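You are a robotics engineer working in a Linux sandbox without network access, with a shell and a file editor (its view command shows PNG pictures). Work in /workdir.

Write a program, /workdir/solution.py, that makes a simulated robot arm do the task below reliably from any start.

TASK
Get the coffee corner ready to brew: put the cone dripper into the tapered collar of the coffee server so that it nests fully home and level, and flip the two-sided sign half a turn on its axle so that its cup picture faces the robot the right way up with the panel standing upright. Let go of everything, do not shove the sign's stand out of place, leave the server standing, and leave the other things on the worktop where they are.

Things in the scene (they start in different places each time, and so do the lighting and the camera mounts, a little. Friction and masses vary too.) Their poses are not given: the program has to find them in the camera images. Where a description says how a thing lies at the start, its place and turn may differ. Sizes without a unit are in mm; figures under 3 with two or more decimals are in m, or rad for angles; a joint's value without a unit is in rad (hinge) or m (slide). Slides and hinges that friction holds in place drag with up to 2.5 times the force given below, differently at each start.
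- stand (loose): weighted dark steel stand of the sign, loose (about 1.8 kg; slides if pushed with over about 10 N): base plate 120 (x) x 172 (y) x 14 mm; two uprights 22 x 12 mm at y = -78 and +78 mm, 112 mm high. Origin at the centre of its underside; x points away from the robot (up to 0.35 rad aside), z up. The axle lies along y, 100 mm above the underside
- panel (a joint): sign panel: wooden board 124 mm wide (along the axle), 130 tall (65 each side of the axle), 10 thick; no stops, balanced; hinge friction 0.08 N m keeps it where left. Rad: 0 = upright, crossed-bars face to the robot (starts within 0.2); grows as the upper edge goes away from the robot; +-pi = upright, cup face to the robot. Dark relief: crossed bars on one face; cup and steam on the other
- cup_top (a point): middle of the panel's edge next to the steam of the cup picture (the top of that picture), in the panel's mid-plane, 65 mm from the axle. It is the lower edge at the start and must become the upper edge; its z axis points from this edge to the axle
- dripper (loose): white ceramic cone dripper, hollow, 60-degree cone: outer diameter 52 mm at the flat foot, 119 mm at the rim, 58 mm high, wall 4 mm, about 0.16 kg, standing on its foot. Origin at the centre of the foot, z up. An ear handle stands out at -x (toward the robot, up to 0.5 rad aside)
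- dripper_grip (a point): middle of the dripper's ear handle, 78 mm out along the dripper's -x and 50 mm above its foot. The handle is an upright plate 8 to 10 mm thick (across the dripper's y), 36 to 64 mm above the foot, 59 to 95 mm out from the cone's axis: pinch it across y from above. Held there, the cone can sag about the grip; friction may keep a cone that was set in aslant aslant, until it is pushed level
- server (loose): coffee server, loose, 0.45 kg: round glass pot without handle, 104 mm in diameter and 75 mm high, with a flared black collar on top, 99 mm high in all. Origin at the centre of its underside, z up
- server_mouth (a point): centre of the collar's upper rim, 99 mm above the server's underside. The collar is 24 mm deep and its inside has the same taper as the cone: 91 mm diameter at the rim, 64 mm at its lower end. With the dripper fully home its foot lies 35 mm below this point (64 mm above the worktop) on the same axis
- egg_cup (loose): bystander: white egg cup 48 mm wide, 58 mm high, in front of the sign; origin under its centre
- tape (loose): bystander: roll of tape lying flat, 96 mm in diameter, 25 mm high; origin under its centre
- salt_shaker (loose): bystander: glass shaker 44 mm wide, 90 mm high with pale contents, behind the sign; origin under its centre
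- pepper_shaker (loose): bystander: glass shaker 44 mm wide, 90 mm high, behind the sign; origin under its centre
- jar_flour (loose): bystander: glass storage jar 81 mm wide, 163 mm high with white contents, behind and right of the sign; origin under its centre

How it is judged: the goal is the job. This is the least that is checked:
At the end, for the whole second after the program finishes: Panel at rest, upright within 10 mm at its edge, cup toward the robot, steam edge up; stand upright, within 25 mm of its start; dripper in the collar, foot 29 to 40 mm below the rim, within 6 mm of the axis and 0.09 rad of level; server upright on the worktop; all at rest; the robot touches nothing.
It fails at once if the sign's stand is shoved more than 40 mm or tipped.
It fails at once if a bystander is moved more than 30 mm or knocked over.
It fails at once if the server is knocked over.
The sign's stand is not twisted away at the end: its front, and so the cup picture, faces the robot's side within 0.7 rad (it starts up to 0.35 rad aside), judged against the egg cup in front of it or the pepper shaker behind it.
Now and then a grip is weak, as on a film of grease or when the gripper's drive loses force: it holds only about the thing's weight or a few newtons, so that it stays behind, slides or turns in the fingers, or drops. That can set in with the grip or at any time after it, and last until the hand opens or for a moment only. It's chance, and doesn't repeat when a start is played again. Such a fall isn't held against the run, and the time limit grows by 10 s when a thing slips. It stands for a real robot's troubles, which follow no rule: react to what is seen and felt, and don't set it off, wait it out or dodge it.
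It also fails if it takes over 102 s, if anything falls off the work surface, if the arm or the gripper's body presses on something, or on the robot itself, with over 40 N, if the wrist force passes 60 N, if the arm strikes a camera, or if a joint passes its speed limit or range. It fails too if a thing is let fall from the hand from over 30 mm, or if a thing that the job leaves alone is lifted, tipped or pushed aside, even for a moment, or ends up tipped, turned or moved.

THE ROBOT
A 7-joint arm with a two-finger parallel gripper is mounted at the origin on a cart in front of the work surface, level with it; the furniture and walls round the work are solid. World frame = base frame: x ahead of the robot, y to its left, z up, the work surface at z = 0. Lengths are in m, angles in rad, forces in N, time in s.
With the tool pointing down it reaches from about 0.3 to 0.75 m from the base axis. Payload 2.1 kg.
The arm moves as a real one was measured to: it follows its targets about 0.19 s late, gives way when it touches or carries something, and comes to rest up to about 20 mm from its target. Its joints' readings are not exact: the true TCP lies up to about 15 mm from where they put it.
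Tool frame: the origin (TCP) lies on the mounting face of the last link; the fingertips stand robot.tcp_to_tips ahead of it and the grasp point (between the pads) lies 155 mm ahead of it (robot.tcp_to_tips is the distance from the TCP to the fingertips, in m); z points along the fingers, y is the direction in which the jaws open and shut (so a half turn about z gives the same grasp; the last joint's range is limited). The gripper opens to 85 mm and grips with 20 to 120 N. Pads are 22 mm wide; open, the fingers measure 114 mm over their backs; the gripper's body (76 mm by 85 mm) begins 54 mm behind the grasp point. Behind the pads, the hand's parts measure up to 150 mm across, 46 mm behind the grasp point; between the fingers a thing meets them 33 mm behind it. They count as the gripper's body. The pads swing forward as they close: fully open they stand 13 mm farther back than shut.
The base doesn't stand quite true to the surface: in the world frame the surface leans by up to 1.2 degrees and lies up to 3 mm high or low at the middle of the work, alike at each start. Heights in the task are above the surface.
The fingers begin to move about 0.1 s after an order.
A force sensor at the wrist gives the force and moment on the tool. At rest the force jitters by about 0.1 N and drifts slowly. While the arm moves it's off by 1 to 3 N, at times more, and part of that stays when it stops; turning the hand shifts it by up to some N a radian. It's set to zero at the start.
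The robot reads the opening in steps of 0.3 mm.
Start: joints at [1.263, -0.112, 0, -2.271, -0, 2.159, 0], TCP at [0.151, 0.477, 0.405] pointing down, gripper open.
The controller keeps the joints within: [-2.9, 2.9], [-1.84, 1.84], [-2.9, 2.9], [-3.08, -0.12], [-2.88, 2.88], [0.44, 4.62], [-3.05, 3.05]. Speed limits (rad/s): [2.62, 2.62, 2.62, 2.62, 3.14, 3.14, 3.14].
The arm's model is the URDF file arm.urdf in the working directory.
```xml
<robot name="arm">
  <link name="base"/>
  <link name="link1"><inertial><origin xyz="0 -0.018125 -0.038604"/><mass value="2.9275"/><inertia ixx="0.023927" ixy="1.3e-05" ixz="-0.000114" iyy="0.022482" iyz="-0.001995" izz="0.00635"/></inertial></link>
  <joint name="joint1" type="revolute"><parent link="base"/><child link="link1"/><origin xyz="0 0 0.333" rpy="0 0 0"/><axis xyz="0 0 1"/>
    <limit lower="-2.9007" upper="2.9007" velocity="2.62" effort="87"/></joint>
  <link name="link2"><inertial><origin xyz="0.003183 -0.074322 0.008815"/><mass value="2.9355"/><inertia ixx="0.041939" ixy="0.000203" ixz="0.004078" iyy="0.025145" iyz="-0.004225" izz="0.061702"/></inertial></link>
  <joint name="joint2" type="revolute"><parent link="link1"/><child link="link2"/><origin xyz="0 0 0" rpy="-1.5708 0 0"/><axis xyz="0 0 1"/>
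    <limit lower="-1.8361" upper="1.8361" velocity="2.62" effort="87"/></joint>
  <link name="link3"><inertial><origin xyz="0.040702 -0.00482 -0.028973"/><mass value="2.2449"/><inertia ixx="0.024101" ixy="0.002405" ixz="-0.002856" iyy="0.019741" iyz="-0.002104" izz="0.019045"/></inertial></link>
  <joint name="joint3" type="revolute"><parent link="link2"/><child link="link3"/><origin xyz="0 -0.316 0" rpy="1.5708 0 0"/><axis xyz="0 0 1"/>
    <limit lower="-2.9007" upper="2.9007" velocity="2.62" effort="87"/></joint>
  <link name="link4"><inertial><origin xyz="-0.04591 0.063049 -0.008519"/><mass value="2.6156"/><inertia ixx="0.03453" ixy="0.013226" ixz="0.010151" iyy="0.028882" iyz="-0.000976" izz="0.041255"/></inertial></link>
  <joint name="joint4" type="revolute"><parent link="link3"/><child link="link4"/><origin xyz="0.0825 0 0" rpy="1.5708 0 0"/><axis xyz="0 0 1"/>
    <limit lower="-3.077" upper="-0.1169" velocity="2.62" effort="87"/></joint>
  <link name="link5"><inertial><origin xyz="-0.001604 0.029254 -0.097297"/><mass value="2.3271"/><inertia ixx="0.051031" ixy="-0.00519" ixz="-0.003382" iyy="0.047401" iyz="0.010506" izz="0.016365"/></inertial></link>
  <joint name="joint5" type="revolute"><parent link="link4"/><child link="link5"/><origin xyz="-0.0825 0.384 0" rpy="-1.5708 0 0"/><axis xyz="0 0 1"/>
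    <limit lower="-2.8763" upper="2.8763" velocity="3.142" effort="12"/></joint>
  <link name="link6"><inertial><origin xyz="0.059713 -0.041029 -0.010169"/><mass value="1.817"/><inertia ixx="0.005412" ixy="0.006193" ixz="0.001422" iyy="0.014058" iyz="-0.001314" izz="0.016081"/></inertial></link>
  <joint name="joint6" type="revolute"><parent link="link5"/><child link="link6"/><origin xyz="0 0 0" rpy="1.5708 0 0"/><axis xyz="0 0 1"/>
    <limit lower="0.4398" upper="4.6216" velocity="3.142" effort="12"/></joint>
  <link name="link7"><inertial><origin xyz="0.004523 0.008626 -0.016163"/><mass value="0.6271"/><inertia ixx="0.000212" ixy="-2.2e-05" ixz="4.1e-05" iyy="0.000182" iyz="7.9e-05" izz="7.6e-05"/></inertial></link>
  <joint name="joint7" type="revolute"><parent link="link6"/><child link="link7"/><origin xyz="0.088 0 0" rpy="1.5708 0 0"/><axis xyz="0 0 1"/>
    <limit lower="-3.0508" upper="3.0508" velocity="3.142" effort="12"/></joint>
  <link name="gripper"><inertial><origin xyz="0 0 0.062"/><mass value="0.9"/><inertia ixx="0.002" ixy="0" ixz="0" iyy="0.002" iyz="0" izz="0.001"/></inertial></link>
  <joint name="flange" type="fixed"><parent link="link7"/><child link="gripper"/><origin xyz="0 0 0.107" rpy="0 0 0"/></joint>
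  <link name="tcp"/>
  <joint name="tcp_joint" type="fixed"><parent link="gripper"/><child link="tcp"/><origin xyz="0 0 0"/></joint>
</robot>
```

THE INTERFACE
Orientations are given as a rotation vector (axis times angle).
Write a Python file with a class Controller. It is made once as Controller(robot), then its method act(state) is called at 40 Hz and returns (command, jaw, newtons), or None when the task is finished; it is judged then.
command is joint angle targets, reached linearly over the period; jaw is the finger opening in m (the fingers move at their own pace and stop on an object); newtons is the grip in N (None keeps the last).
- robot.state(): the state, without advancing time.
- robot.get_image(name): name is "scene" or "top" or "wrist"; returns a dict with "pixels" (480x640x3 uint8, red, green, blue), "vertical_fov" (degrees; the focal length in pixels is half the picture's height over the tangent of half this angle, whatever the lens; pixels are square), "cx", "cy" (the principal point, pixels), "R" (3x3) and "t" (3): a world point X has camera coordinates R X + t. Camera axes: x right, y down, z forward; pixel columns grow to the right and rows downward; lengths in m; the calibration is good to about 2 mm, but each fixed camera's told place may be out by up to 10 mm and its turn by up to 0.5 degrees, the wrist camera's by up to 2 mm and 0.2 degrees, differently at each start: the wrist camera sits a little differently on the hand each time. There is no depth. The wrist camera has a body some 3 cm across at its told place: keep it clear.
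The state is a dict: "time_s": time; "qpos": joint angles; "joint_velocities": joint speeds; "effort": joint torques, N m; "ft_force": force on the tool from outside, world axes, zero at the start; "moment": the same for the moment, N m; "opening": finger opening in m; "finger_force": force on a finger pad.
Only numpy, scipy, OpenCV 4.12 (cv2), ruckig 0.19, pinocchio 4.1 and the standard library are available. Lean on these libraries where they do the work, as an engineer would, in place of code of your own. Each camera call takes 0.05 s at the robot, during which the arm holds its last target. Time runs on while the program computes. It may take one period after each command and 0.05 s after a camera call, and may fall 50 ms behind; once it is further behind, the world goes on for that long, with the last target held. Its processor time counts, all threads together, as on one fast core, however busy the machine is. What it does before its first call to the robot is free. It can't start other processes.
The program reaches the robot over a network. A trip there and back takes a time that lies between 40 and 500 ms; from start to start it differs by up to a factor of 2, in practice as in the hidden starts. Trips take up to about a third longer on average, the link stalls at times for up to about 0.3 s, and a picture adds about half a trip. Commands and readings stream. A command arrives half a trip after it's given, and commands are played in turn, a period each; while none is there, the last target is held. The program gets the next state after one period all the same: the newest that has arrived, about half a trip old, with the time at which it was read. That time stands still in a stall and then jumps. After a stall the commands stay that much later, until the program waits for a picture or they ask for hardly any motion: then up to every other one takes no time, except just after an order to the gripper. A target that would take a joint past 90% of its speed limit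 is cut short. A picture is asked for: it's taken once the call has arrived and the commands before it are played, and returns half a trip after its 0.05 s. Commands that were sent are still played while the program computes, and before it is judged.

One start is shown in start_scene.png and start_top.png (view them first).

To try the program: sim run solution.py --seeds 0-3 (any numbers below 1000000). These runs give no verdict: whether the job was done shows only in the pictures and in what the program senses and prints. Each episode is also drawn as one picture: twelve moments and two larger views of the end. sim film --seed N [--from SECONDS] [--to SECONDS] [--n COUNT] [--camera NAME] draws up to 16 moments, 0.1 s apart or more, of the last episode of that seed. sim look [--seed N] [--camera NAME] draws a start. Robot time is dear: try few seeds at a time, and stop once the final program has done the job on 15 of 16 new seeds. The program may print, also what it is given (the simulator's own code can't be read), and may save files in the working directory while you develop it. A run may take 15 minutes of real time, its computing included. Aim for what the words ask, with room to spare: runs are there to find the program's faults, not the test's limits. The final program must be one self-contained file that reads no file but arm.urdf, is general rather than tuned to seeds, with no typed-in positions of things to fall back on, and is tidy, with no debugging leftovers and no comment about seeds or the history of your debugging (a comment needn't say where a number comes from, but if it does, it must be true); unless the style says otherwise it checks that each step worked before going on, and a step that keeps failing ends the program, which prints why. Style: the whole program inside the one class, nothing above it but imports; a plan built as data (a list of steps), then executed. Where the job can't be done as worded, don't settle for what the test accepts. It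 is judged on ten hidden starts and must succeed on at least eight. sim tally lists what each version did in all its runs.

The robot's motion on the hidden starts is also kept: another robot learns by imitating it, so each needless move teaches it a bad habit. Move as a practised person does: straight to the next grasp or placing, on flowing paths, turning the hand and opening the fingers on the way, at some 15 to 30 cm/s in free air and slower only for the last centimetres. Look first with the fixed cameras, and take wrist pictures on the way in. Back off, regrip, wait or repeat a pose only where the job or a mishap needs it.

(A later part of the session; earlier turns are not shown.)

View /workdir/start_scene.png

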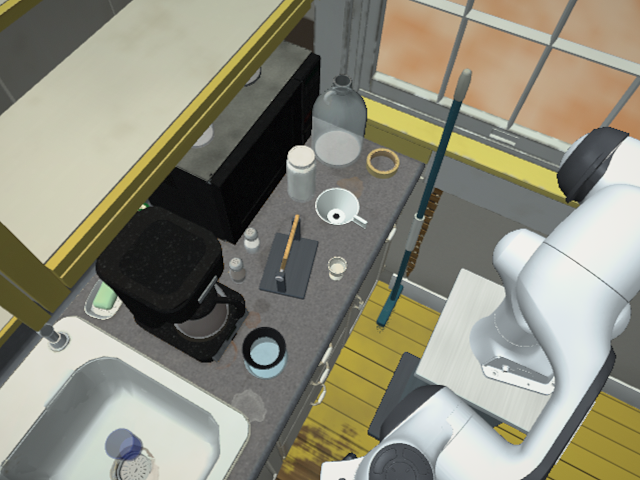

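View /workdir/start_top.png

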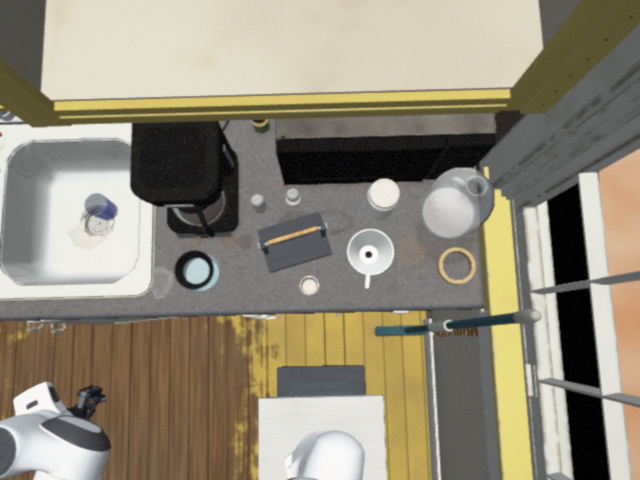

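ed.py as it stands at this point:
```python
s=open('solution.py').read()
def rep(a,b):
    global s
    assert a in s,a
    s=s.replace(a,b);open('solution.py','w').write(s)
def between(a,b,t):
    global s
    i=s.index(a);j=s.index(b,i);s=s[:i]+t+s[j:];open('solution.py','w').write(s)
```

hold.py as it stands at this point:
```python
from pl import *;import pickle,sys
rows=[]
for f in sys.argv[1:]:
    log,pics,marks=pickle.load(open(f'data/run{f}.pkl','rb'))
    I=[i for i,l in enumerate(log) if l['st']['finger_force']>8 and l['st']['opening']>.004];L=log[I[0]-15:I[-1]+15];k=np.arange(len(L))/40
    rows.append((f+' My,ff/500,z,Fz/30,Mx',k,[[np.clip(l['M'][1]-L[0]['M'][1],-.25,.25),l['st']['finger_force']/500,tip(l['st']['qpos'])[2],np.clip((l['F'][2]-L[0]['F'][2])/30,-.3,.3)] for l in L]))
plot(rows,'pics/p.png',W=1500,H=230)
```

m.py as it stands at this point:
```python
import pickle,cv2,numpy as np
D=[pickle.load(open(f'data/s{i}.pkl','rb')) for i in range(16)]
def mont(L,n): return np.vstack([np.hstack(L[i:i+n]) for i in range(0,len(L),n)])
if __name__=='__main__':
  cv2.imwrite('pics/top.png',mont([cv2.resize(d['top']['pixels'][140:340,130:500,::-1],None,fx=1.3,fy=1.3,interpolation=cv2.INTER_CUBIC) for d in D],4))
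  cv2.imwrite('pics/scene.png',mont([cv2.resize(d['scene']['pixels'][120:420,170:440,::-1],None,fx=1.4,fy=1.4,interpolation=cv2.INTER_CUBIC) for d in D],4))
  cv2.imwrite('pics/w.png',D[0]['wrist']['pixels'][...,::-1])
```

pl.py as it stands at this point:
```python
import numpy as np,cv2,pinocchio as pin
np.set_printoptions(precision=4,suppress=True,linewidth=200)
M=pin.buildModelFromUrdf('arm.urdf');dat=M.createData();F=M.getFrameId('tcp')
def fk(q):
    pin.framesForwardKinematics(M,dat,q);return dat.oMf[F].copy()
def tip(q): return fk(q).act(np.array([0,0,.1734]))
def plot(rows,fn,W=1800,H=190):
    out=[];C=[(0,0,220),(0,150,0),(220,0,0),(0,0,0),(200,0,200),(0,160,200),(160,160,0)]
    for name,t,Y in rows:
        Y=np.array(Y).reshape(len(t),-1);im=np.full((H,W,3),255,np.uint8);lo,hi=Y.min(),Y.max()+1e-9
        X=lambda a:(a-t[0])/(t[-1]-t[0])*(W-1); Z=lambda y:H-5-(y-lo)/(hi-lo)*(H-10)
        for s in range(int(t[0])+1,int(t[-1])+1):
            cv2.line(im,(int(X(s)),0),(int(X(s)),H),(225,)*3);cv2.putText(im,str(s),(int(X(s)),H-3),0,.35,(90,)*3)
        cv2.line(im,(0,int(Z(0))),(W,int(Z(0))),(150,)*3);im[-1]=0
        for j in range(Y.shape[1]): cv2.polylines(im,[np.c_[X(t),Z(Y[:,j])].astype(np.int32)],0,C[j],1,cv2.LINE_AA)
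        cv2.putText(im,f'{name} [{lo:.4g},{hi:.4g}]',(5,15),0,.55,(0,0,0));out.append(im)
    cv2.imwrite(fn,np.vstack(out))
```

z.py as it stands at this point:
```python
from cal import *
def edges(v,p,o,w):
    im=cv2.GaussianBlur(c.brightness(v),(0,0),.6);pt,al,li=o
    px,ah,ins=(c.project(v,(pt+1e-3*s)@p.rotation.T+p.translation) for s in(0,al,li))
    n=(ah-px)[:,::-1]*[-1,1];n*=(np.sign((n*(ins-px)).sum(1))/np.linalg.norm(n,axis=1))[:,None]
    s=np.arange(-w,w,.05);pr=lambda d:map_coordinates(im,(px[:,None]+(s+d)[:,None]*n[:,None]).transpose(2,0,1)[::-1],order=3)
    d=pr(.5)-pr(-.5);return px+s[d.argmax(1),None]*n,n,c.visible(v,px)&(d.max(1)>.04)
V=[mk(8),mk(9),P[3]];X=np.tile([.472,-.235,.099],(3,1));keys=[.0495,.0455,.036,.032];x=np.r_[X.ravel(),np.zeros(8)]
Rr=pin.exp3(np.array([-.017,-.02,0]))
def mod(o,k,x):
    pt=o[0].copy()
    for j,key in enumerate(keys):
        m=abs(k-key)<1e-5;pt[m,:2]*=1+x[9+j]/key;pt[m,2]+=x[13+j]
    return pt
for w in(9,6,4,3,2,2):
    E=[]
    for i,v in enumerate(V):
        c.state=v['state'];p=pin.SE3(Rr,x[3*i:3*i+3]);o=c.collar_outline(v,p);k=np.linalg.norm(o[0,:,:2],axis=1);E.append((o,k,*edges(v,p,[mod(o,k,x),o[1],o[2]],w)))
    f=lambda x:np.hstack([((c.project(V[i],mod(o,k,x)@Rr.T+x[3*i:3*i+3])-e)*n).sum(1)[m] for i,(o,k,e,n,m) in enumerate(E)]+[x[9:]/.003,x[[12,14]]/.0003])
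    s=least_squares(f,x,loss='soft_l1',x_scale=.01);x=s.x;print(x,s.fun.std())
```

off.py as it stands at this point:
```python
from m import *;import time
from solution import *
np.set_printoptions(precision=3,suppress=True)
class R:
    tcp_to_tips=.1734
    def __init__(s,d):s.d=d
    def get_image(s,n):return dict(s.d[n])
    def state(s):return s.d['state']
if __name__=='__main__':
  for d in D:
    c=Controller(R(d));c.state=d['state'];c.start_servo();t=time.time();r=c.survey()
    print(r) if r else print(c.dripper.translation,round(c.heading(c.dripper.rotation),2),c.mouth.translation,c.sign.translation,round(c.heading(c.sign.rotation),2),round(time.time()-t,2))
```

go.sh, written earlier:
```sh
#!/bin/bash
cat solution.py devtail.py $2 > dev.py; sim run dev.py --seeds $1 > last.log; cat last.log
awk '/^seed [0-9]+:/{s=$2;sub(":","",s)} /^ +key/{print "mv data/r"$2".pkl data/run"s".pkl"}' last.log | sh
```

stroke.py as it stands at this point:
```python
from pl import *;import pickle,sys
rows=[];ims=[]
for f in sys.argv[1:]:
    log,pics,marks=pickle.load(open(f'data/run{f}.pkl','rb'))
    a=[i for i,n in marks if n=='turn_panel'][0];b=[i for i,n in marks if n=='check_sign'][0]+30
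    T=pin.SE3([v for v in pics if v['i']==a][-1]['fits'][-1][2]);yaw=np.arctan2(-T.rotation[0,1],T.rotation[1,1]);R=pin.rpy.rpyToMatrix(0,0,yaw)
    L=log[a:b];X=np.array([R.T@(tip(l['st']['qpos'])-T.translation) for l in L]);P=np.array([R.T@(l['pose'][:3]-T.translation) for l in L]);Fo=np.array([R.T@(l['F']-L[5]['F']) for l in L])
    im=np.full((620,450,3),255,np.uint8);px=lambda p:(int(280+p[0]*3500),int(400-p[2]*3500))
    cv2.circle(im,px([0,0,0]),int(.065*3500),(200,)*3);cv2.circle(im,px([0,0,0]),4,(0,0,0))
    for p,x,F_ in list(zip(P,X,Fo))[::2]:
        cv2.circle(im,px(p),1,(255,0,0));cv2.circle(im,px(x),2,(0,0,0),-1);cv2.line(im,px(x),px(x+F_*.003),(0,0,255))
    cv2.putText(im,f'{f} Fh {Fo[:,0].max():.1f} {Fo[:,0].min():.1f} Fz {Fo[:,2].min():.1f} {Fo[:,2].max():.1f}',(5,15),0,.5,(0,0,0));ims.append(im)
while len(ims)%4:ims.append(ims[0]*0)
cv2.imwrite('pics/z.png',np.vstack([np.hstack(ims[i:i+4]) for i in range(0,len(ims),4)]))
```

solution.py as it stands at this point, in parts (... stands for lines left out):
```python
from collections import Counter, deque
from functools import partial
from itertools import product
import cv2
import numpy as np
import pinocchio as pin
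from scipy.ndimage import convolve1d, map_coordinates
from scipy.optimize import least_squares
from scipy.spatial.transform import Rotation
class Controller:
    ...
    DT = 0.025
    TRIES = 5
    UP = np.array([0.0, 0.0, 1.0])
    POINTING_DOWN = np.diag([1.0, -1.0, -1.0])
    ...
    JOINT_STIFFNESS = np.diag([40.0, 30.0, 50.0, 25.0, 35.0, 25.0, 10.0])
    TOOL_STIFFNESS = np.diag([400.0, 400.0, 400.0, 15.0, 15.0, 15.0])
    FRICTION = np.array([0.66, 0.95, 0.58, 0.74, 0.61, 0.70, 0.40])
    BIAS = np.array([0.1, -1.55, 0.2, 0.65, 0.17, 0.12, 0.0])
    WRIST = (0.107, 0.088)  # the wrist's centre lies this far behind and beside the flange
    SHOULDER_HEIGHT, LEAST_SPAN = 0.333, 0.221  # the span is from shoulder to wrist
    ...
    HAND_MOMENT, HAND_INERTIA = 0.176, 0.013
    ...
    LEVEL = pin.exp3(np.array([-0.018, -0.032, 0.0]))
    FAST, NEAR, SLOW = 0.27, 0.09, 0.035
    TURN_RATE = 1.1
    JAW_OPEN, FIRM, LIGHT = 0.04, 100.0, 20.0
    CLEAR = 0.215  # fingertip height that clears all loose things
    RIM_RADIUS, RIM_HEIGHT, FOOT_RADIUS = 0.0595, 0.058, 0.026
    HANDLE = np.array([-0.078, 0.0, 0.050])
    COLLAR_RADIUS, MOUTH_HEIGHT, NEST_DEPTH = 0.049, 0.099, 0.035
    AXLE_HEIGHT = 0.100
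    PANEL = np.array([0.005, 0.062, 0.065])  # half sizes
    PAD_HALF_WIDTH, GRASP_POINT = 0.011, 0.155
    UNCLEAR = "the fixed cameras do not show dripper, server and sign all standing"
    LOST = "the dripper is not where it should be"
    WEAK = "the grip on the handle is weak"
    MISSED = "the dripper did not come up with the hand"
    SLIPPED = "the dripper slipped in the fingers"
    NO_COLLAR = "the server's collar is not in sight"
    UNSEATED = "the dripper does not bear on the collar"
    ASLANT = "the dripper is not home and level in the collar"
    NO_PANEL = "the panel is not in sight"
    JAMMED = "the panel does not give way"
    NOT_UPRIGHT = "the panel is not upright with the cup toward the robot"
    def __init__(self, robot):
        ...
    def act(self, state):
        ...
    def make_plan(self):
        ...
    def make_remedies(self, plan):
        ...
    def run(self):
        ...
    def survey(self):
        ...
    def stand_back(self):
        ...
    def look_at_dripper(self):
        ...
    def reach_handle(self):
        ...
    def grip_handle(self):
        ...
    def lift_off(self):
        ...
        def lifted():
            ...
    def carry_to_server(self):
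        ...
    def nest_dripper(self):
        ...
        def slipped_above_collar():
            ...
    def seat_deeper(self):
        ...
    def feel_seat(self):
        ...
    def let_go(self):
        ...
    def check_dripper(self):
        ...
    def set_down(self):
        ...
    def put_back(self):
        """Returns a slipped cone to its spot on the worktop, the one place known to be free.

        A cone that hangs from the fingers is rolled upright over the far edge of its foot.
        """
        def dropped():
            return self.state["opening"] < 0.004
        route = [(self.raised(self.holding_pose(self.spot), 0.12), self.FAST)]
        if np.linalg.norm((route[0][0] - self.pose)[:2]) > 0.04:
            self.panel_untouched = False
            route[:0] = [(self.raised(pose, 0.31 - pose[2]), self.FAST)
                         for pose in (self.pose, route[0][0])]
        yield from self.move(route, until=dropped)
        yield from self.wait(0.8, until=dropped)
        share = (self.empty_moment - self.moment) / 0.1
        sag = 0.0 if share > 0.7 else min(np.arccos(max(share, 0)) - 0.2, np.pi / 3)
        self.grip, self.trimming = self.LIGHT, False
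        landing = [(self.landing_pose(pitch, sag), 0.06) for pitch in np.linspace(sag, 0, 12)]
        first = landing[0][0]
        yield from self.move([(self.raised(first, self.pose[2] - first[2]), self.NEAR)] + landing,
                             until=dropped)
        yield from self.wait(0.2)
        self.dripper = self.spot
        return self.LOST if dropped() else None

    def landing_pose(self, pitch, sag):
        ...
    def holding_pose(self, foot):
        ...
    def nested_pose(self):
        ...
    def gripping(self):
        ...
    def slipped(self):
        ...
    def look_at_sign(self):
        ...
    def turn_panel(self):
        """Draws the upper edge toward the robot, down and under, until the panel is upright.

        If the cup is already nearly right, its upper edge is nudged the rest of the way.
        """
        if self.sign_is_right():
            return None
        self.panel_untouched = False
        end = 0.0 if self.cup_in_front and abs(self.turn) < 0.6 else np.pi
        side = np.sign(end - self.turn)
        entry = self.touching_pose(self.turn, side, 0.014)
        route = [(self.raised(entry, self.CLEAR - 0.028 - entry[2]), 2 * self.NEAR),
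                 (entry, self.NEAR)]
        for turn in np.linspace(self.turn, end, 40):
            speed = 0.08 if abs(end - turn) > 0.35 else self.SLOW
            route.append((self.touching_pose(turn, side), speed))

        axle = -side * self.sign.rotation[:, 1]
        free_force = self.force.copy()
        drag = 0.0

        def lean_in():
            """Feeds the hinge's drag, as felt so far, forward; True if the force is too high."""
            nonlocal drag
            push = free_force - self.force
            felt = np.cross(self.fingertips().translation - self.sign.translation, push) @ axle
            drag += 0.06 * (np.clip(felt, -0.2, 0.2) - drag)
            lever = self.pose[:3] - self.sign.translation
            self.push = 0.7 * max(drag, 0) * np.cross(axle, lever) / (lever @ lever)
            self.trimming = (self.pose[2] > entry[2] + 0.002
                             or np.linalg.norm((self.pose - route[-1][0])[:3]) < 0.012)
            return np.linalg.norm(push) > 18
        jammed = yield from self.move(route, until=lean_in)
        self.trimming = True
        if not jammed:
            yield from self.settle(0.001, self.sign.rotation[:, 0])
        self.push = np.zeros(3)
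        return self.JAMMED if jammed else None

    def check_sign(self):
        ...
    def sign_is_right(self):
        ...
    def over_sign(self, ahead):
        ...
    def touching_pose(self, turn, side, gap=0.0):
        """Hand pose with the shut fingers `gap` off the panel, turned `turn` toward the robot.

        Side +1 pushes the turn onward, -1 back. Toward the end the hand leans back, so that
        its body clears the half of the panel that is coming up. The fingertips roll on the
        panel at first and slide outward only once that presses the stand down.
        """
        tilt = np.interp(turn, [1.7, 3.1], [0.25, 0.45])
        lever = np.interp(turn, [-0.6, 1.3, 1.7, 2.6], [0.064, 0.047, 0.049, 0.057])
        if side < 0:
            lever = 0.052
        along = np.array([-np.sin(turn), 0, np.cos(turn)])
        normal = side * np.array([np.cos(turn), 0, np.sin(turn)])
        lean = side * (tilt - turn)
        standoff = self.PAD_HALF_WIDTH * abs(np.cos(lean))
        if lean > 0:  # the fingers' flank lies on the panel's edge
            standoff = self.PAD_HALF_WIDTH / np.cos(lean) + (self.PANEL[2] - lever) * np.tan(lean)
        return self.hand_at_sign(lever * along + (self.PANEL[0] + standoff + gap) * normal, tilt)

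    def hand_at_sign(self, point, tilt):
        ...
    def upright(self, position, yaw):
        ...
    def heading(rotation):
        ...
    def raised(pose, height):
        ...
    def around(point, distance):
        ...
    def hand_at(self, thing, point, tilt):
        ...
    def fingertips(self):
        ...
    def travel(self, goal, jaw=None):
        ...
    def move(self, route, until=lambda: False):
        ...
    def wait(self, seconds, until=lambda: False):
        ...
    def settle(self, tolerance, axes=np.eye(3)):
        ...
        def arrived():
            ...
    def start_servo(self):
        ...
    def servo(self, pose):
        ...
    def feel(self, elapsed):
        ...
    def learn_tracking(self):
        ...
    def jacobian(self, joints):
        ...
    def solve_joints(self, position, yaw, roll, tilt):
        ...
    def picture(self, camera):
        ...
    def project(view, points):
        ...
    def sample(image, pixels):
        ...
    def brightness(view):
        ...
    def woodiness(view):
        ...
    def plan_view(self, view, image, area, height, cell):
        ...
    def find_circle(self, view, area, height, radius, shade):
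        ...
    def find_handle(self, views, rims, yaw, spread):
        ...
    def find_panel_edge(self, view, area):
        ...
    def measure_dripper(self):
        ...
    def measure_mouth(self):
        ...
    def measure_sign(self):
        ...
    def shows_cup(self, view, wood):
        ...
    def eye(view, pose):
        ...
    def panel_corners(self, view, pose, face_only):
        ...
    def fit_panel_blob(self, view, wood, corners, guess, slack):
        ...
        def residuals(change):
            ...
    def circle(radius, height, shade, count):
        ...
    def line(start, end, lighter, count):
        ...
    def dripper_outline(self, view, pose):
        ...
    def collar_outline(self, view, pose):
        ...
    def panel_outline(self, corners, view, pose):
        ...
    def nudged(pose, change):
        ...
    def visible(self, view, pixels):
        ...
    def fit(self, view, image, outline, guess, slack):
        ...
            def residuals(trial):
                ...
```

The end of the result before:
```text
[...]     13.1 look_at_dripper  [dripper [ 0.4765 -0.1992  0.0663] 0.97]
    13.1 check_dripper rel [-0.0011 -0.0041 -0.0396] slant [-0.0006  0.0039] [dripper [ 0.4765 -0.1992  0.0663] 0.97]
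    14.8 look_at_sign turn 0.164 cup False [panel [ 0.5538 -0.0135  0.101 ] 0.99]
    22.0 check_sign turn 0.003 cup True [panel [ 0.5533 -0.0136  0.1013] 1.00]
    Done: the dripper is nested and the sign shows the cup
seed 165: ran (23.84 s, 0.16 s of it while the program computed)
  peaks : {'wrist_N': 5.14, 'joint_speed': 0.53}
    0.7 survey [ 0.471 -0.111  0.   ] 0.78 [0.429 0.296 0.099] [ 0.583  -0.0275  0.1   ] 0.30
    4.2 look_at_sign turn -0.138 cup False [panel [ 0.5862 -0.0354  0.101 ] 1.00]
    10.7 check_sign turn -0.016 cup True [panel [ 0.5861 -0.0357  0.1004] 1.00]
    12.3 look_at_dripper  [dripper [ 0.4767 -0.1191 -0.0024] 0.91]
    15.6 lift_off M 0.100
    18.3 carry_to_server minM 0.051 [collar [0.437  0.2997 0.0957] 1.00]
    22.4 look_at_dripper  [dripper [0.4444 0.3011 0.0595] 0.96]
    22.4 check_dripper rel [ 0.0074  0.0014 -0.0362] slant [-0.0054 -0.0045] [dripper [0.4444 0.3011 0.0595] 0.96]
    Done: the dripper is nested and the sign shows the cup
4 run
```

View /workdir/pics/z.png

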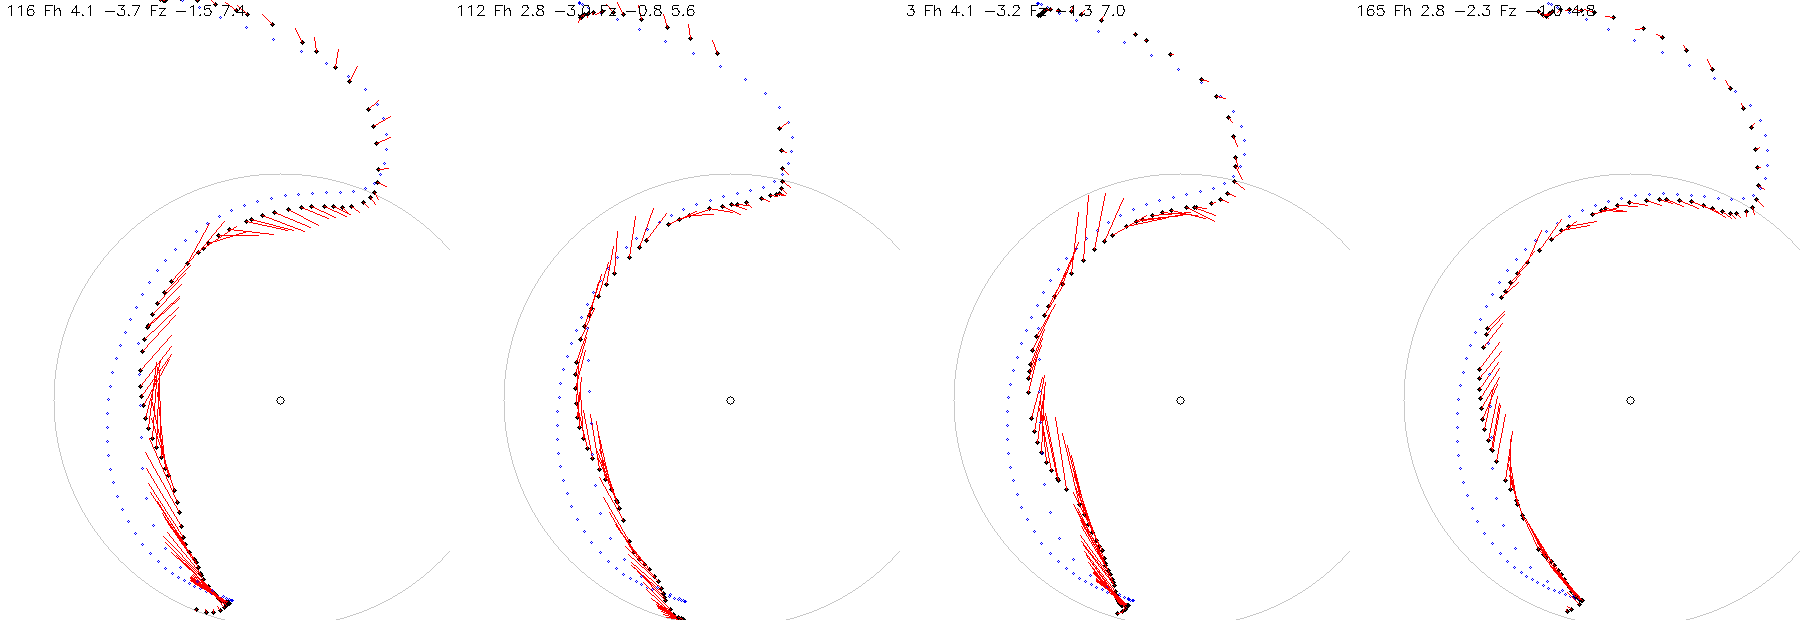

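```bash
cd /workdir; python3 - <<'E'
from ed import *
rep("0.049, 0.057]","0.049, 0.055]")
rep("self.grip, self.trimming = self.LIGHT, False","self.jaw, self.grip, self.trimming = 0.002, self.LIGHT, False")
rep("self.settle(0.001, self.sign","self.settle(0.002, self.sign")
E
cat > tamp.py <<'E'

Dev=Controller
class Controller(Dev):
    t0=None;over=False
    def act(s,st):
        if MASK and s.t0 is not None and not s.over and st['opening']>.004: st=dict(st,true_ff=st['finger_force'],finger_force=97.)
        return super().act(st)
    def tamper(s,c):
        n=len(s.log)
        if s.t0 is None and s.marks[-1][1]==STEP and n-s.marks[-1][0]>=DELAY: s.t0=n;s.o=s.state['opening'];print('TAMPER')
        if s.t0 is not None and c[1]>.02: s.over=True
        if s.t0 is not None and not s.over and n-s.t0<DUR: return c[0],s.o+EASE,20.
        return c
E
t(){ (echo "STEP,DELAY,DUR,EASE,MASK=$2"; cat tamp.py) > tamp1.py; ./go.sh $1 tamp1.py; }; declare -f t > t.sh
t 3 "'carry_to_server',25,25,.0014,False"; sim film --seed 3 --from 6.8 --to 16 --n 16; python3 hold.py 3
```

```text
seed 3: ran (49.18 s, 0.27 s of it while the program computed)
  peaks : {'wrist_N': 7.74, 'joint_speed': 0.36}
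    0.6 survey [0.447 0.257 0.   ] 0.08 [ 0.473 -0.193  0.099] [ 0.5365 -0.011   0.1   ] 0.05
    2.9 look_at_dripper  [dripper [ 0.4588  0.2596 -0.0028] 0.96]
    6.2 lift_off M 0.098
    TAMPER
    7.2 carry_to_server minM 0.086
    carry_to_server: the dripper slipped in the fingers
    12.5 put_back 
    14.4 look_at_dripper  [dripper [ 0.4575  0.2586 -0.003 ] 0.99]
    18.1 lift_off M 0.084
    20.8 carry_to_server minM 0.038 [collar [ 0.4777 -0.1951  0.106 ] 0.99]
    24.7 look_at_dripper  [dripper [ 0.4722 -0.1986  0.0677] 0.98]
    24.7 check_dripper rel [-0.0055 -0.0035 -0.0382] slant [ 0.0864 -0.004 ] [dripper [ 0.4722 -0.1986  0.0677] 0.98]
    check_dripper: the dripper is not home and level in the collar
    28.4 lift_off M 0.002
    lift_off: the dripper did not come up with the hand
    29.1 set_down 
    30.7 look_at_dripper  [dripper [ 0.4773 -0.2023  0.0656] 0.96]
    33.8 lift_off M 0.103
    35.6 carry_to_server minM 0.080 [collar [ 0.4773 -0.2008  0.1056] 1.00]
    40.0 look_at_dripper  [dripper [ 0.4787 -0.2048  0.0648] 0.96]
    40.0 check_dripper rel [ 0.0015 -0.004  -0.0408] slant [0.007  0.0028] [dripper [ 0.4787 -0.2048  0.0648] 0.96]
    41.5 look_at_sign turn 0.164 cup False [panel [ 0.5537 -0.0135  0.101 ] 0.99]
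    47.7 check_sign turn -0.003 cup True [panel [ 0.5533 -0.0135  0.1011] 1.00]
    Done: the dripper is nested and the sign shows the cup
1 run
picture: /workdir/pics/part_0_3.png
```

View /workdir/pics/part_0_3.png

View /workdir/pics/p.png

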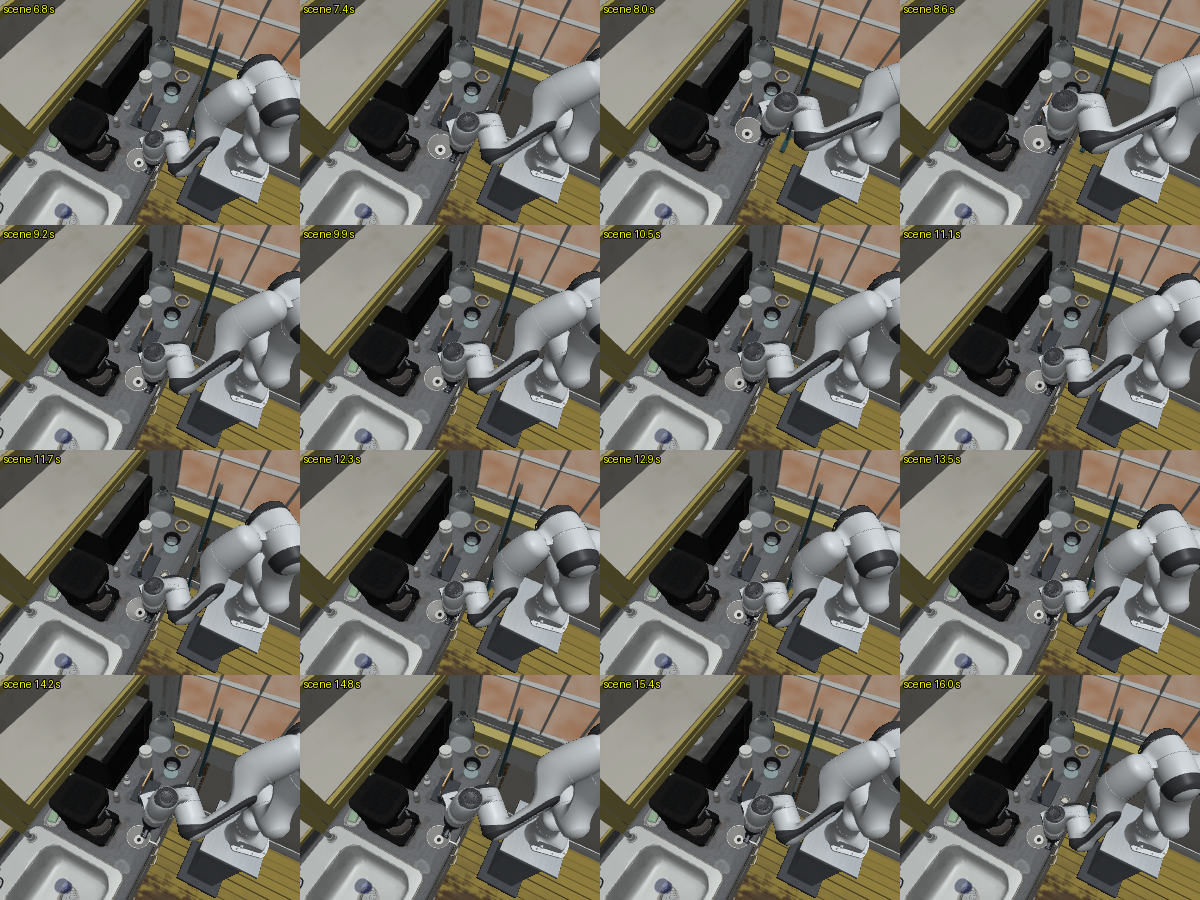

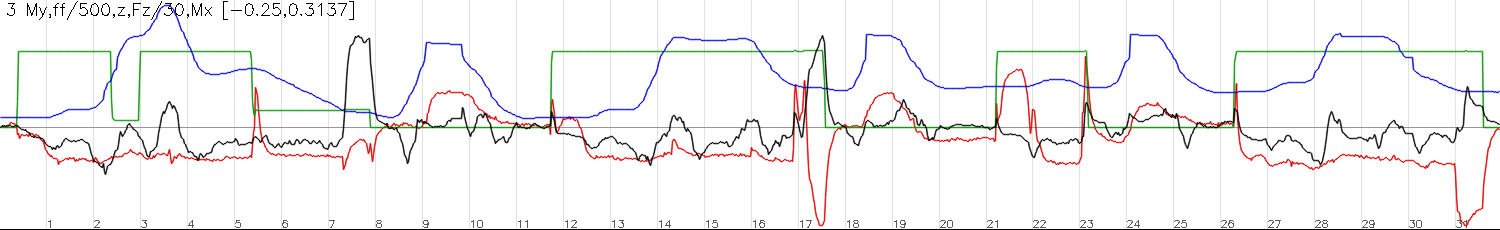

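```bash
cd /workdir; cp data/run3.pkl data/t3a.pkl; cat > z.py <<'E'
from m import *;from pl import *
L=[]
for f in 'b1/run2 b1/run3 b1/run6 run112 run165 b1/run4 b1/run5 t3a run116'.split():
    for v in pickle.load(open(f'data/{f}.pkl','rb'))[1]:
        if v['fits'] and 'collar' in v['fits'][0][0]:
            im=cv2.resize(v['pixels'][245:425,255:335,::-1],None,fx=4.5,fy=4.5,interpolation=cv2.INTER_CUBIC);cv2.putText(im,f,(3,20),0,.7,(0,0,255),2);L.append(im)
cv2.imwrite('pics/z.png',mont(L,5))
log,_,marks=pickle.load(open('data/t3a.pkl','rb'))
for a in [i for i,n in marks if n=='lift_off'][:2]:
    print([(round(1000*(tip(l['st']['qpos'])[2]-log[a]['pose'][2]),1).item(),round(l['M'][1]-log[a-8]['M'][1],3).item()) for l in log[a:a+46:2]])
E
python3 z.py
```

View /workdir/pics/z.png

```text
[(-0.9, -0.022), (-0.9, -0.026), (-0.9, -0.029), (-0.9, -0.027), (-0.9, -0.03), (-0.9, -0.025), (-0.9, -0.023), (-0.9, -0.026), (-0.9, -0.028), (-0.9, -0.032), (-0.8, -0.04), (-0.7, -0.055), (-0.5, -0.066), (0.3, -0.077), (1.3, -0.081), (3.9, -0.088), (6.6, -0.086), (7.6, -0.102), (10.7, -0.096), (14.2, -0.091), (17.5, -0.086), (19.3, -0.088), (20.3, -0.088)]
[(-1.2, 0.057), (-0.9, 0.034), (-0.9, -0.011), (-0.9, -0.007), (-0.9, 0.008), (-1.0, 0.024), (-0.9, 0.02), (-0.9, 0.024), (-0.9, 0.022), (-0.9, 0.026), (-0.9, 0.02), (-0.9, 0.018), (-0.9, 0.003), (-0.8, -0.017), (-0.6, -0.038), (-0.2, -0.057), (0.9, -0.069), (2.2, -0.074), (4.4, -0.079), (4.8, -0.07), (7.7, -0.076), (13.3, -0.074), (16.3, -0.076)]
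```

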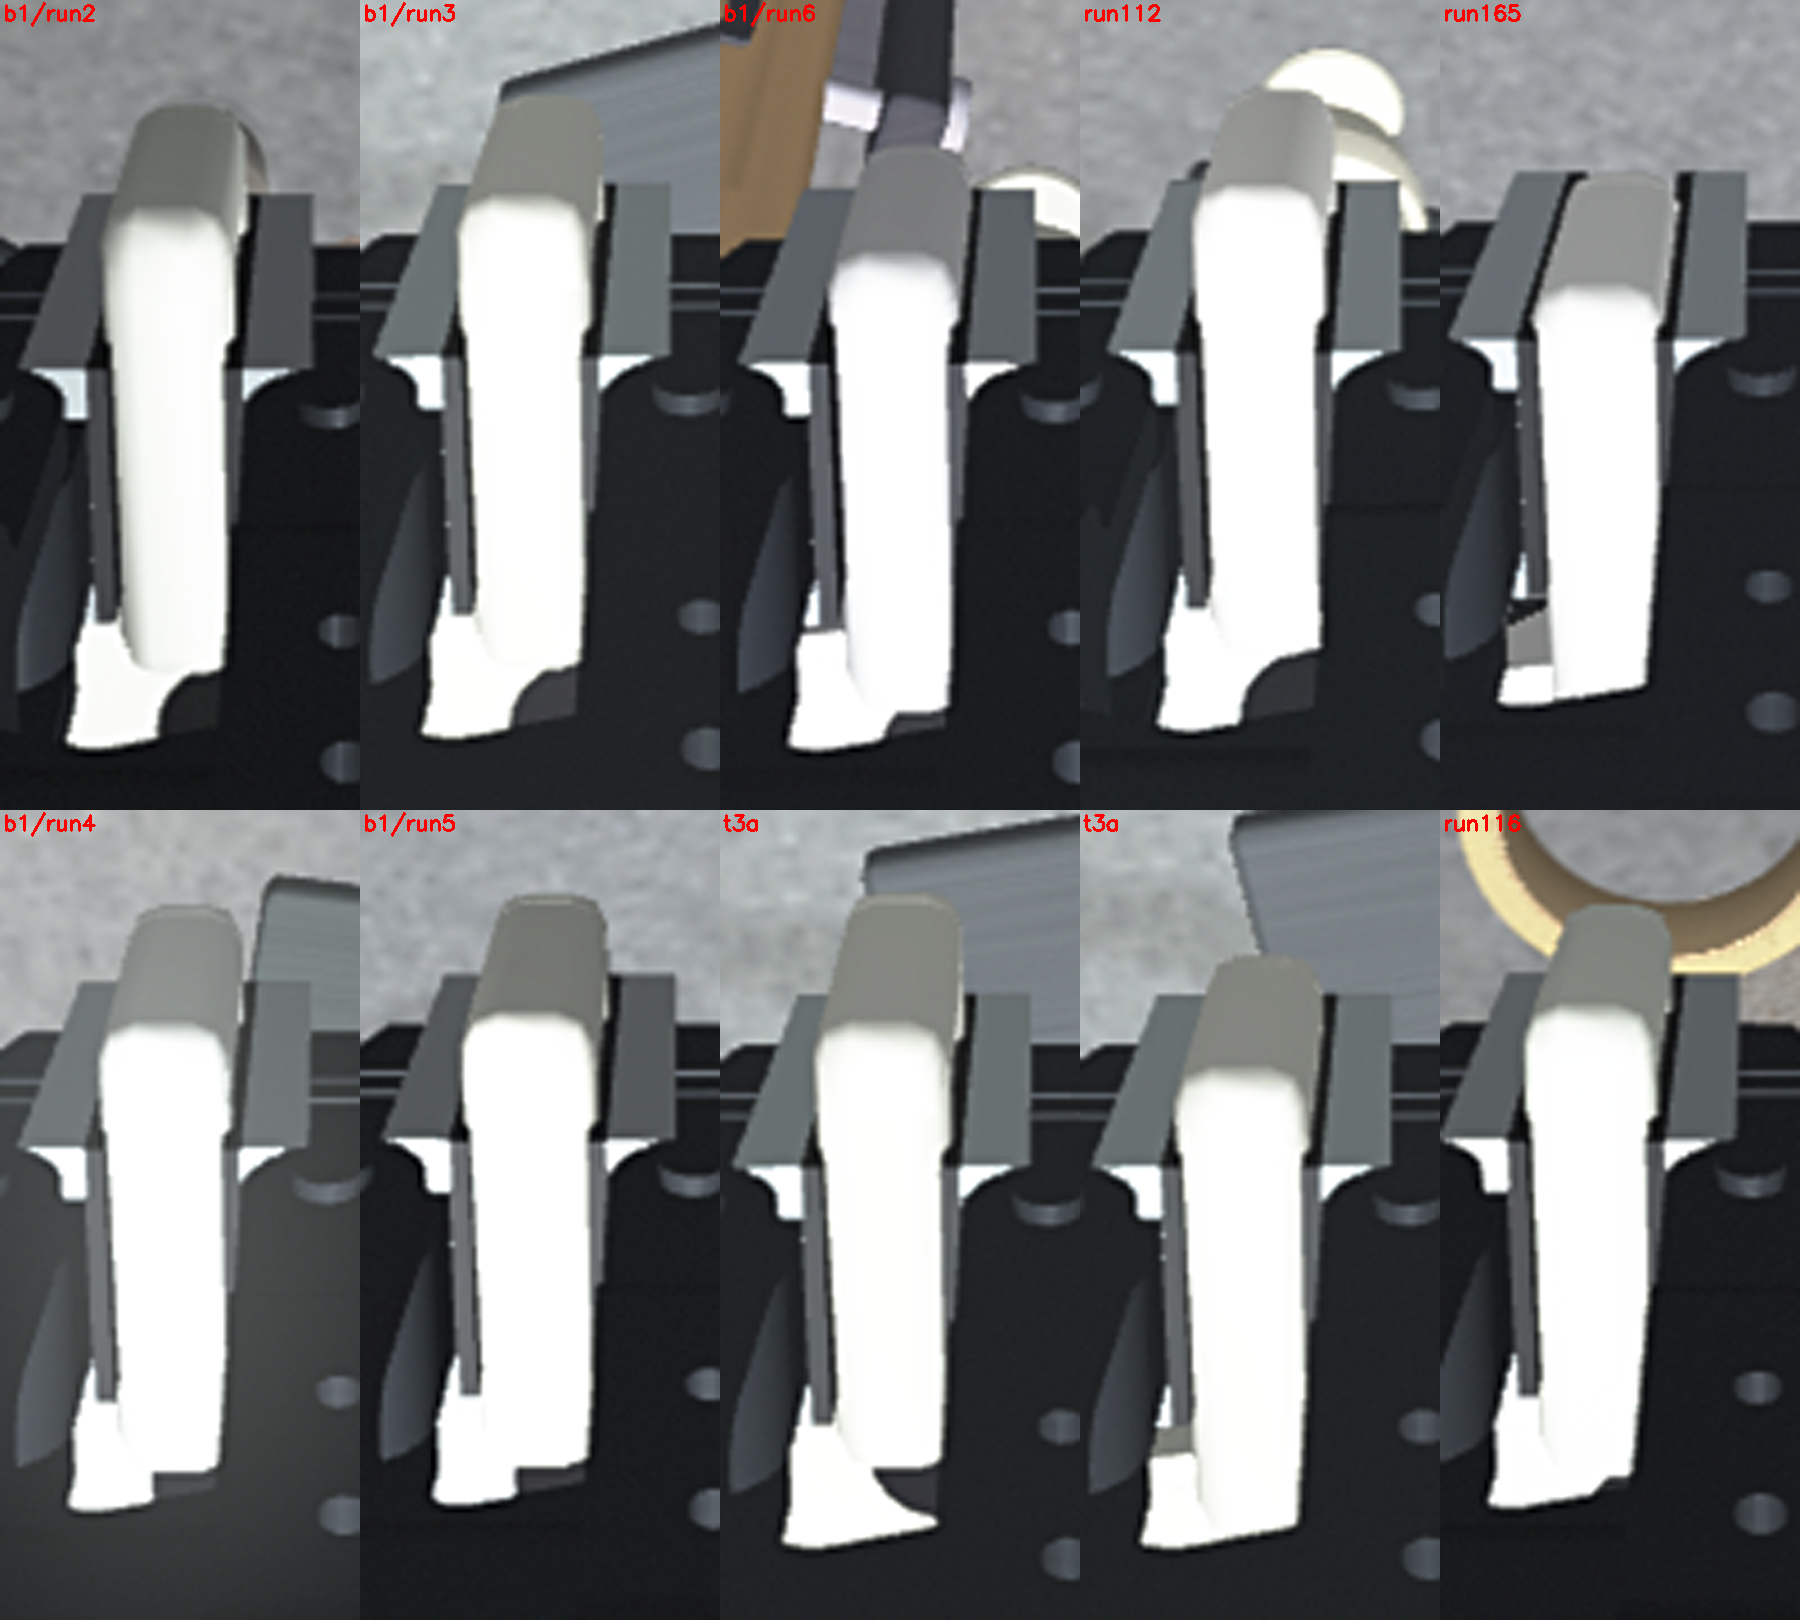

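```bash
cd /workdir; cat > jc.py <<'E'
from off import *;import glob
from pl import fk,M,dat,F
np.set_printoptions(precision=4,suppress=True,linewidth=200)
c=Controller(None);c.tips=.1734
runs=[f'data/b1/run{i}.pkl' for i in range(1,8)]+glob.glob('data/b2/*.pkl')
OBS=[]
for f in runs:
    P=pickle.load(open(f,'rb'))[1];it=iter(P);c.picture=lambda n:next(it)
    try: next(c.survey())
    except StopIteration: pass
    fx=dict(d=c.dripper.translation.copy(),c=c.mouth.copy(),dy=c.heading(c.dripper.rotation),py=c.heading(c.sign.rotation));o={}
    for v in P[2:]:
        if v['fits']:
            b=max(v['fits'],key=lambda a:a[3])
            if b[0][0] not in o and b[3]>.88:o[b[0][0]]=(v['state']['qpos'],pin.SE3(b[2]),v)
    extra=[]
    if 'p' in o:
      for v in P[2:]:
        if v['fits'] and v['fits'][0][0][0]!='p':
            c.state=v['state'];cor=partial(c.panel_corners,face_only=False);g=c.upright(o['p'][1].translation,c.heading(o['p'][1].rotation));ol=partial(c.panel_outline,cor)
            if v['i']<o['p'][2]['i']:g=o['p'][1]
            p,m=c.fit(v,c.woodiness(v),ol,g,[.02,.02,.02,.02,.2,.1]);px=c.project(v,ol(v,p)[0]@p.rotation.T+p.translation)
            if m>.9 and c.visible(v,px).mean()>.7: extra.append((v['state']['qpos'],p));print(f,p.translation-o['p'][1].translation)
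    OBS.append((fx,o,extra))
def res(x,OBS,split=False):
    n=np.r_[x[7:9],1];H=[];N=[];X=[];Y=[];E=[]
    cor=lambda q,T:fk(q+x[:7])*fk(q).inverse()*T
    for fx,o,extra in OBS:
        for k,(q,T,v) in o.items():
            T=cor(q,T);H.append(n@(T.translation-[.5,0,0])-x[9]-dict(d=0,c=.099+x[10],p=.1+x[11])[k])
            if k=='p':
                N.append(T.rotation[:,1]@n)
                for q2,T2 in extra:E+=list(cor(q2,T2).translation-T.translation)
            else: N+=list(T.rotation[:2,2]-n[:2]);X+=list(T.translation[:2]-fx[k][:2])
            if k!='c':Y.append(c.heading(T.rotation)-fx[k+'y'])
    L=[np.array(a) for a in(H,N,X,Y,E)]
    if split:return np.array([np.sqrt((a**2).mean()) for a in L])
    return np.r_[L[0]/.002,L[1]/.004,L[2]/.01,L[3]/.015,L[4]/.0015,x[:7]/.02]
print(res(np.r_[np.zeros(7),least_squares(lambda y:res(np.r_[np.zeros(7),y],OBS),np.zeros(5)).x],OBS,True))
for O in(OBS,OBS[::2],OBS[1::2]):
    s=least_squares(res,np.zeros(12),args=(O,));print(s.x,res(s.x,OBS,True))
print(np.sqrt(np.diag(np.linalg.inv(s.jac.T@s.jac))))
E
python3 jc.py
```

```text
data/b1/run1.pkl [0.0028 0.0019 0.0037]
data/b1/run3.pkl [-0.0028  0.0005 -0.0028]
data/b1/run4.pkl [-0.0012  0.0024 -0.0058]
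data/b1/run5.pkl [ 0.0003  0.0037 -0.0062]
data/b1/run6.pkl [0.0013 0.001  0.0029]
data/b2/run125.pkl [0.0007 0.0021 0.0036]
[0.0024 0.0054 0.0107 0.0178 0.003 ]
[ 0.0002  0.0044  0.0079  0.0005  0.0193 -0.0072  0.003  -0.0206  0.0088 -0.0037  0.0026 -0.0014] [0.0015 0.0025 0.0067 0.0146 0.0021]
[ 0.0004  0.0022  0.0081  0.0048  0.02   -0.0123  0.0037 -0.0223  0.0079 -0.0012  0.0024 -0.0018] [0.0014 0.0026 0.0071 0.0145 0.002 ]
[ 0.002   0.0061  0.006  -0.0078  0.0178  0.0013  0.003  -0.0185  0.0098 -0.0075  0.0031 -0.0006] [0.0015 0.0025 0.006  0.0148 0.0023]
[0.006  0.007  0.0044 0.0071 0.0035 0.0085 0.005  0.003  0.0017 0.0039 0.0014 0.0012]
```

```bash
cd /workdir; cat >> jc.py <<'E'
print('---')
G=[]
for f in runs+['data/run112.pkl','data/run165.pkl']:
    if f[-9:] in('/run4.pkl','/run5.pkl') or f[-13:] in('b2/run112.pkl','b2/run165.pkl'):continue
    log,P,marks=pickle.load(open(f,'rb'))
    d=[v for v in P if v['fits'] and v['fits'][0][0][0]=='d'];k=[v for v in P if v['fits'] and v['fits'][0][0][0]=='c'][0]
    I=[i for i,l in enumerate(log) if l['st']['finger_force']>50 and l['st']['opening']>.004]
    col=k['pixels'][280:330,295:302].mean((1,2));row=280.5+np.convolve(np.diff(col),[1,1,1],'same').argmax()
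    G.append((f,d[0]['state']['qpos'],pin.SE3(d[0]['fits'][0][2]),log[I[0]]['st']['qpos'],row,k['state']['qpos'],pin.SE3(k['fits'][0][2]),log[I[-1]]['st']['qpos'],d[-1]['state']['qpos'],pin.SE3(d[-1]['fits'][0][2])))
def g(x,a):
    cor=lambda q,T:fk(q+x[:7])*fk(q).inverse()*T
    H=fk(a[3]+x[:7]).inverse()*cor(a[1],a[2]);p=H.act(np.array([-.094,0,.063]))
    N=cor(a[8],a[9]).act(np.array([0,0,.035]))
    return np.r_[243.5+351.6*np.tan(np.arctan2(p[0]+.0682,p[2]-.0311)-.2703)-a[4],1e3*(N-cor(a[5],a[6]).translation),1e3*(N-(fk(a[7]+x[:7])*H).act(np.array([0,0,.035])))]
np.set_printoptions(precision=1)
x=least_squares(res,np.zeros(12),args=(OBS,)).x
for a in G:print(a[0],g(0*x,a),g(x,a))
E
python3 jc.py | sed -n '/---/,$p'
```

```text
---
data/b1/run1.pkl [-0.5  3.7  0.8 -2.2  4.2 -2.9 -0.5] [ 1.2  0.8  0.8 -3.1  2.8 -4.8 -1.1]
data/b1/run2.pkl [ 7.6  2.9  0.7 -1.3  1.6 -0.3 -1.1] [ 4.5 -0.1  1.2 -2.3  1.8 -2.  -1.1]
data/b1/run3.pkl [12.4 -3.1 -3.4 -4.7 -3.2 -2.2 -0.2] [ 5.5  0.6 -0.6 -2.5 -1.  -1.9 -0.1]
data/b1/run6.pkl [-4.5  4.3  0.8  0.4  5.4 -2.6  0.3] [ 1.5  1.5  0.6 -1.   2.3 -5.2 -0.2]
data/b1/run7.pkl [ 1.3  3.7  0.5 -1.3  4.3 -1.3 -0.8] [ 3.5  0.6  1.  -2.1  2.9 -4.1 -1.1]
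data/b2/run151.pkl [11.6 -2.5 -3.8 -6.2 -4.1 -2.7 -0.7] [ 3.1  1.4 -0.8 -4.  -0.8 -1.3 -0.2]
data/b2/run125.pkl [ 3.8  3.9  0.7 -1.2  2.8  0.4  0. ] [ 6.2  0.8  1.3 -2.1  0.9 -2.5 -0.4]
data/b2/run164.pkl [14.9 -2.5 -1.6 -3.4 -3.7 -0.5 -0.1] [ 6.9  1.2  1.  -1.3 -0.5  0.9  0.4]
data/b2/run116.pkl [13.2 -2.2 -2.7  1.5 -3.9 -0.5  0.3] [ 4.1  2.3 -0.3  3.9 -0.1  0.3  0.8]
data/run112.pkl [13.3 -1.7 -1.5 -1.7 -3.  -0.6  1. ] [ 6.4  1.7  1.   0.3 -0.4  0.1  1.4]
data/run165.pkl [-6.   6.1  1.9 -1.2  6.4  0.2  0.6] [ 3.8  3.2  1.5 -2.6  2.8 -3.1 -0.2]
```

```bash
cd /workdir; cat >> jc.py <<'E'
np.set_printoptions(precision=4)
def r2(x):
    A=np.array([g(x,a) for a in G]);return np.r_[res(x,OBS),(A[:,0]-A[:,0].mean())/1.5,(A[:,1:3]).ravel()/1.5]
s=least_squares(r2,x);print('===',s.x,res(s.x,OBS,True));np.set_printoptions(precision=1);A=np.array([g(s.x,a) for a in G]);print(A.mean(0),A.std(0))
E
python3 jc.py | sed -n '/===/,$p'
```

```text
=== [-0.0001  0.0027  0.0071 -0.0004  0.0204 -0.0076  0.001  -0.0209  0.0083 -0.0033  0.0025 -0.0013] [0.0014 0.0025 0.0066 0.0146 0.0021]
[ 3.9  1.3  0.4 -1.4  1.  -2.3 -0.1] [1.6 0.8 0.7 2.1 1.2 2.1 0.8]
```

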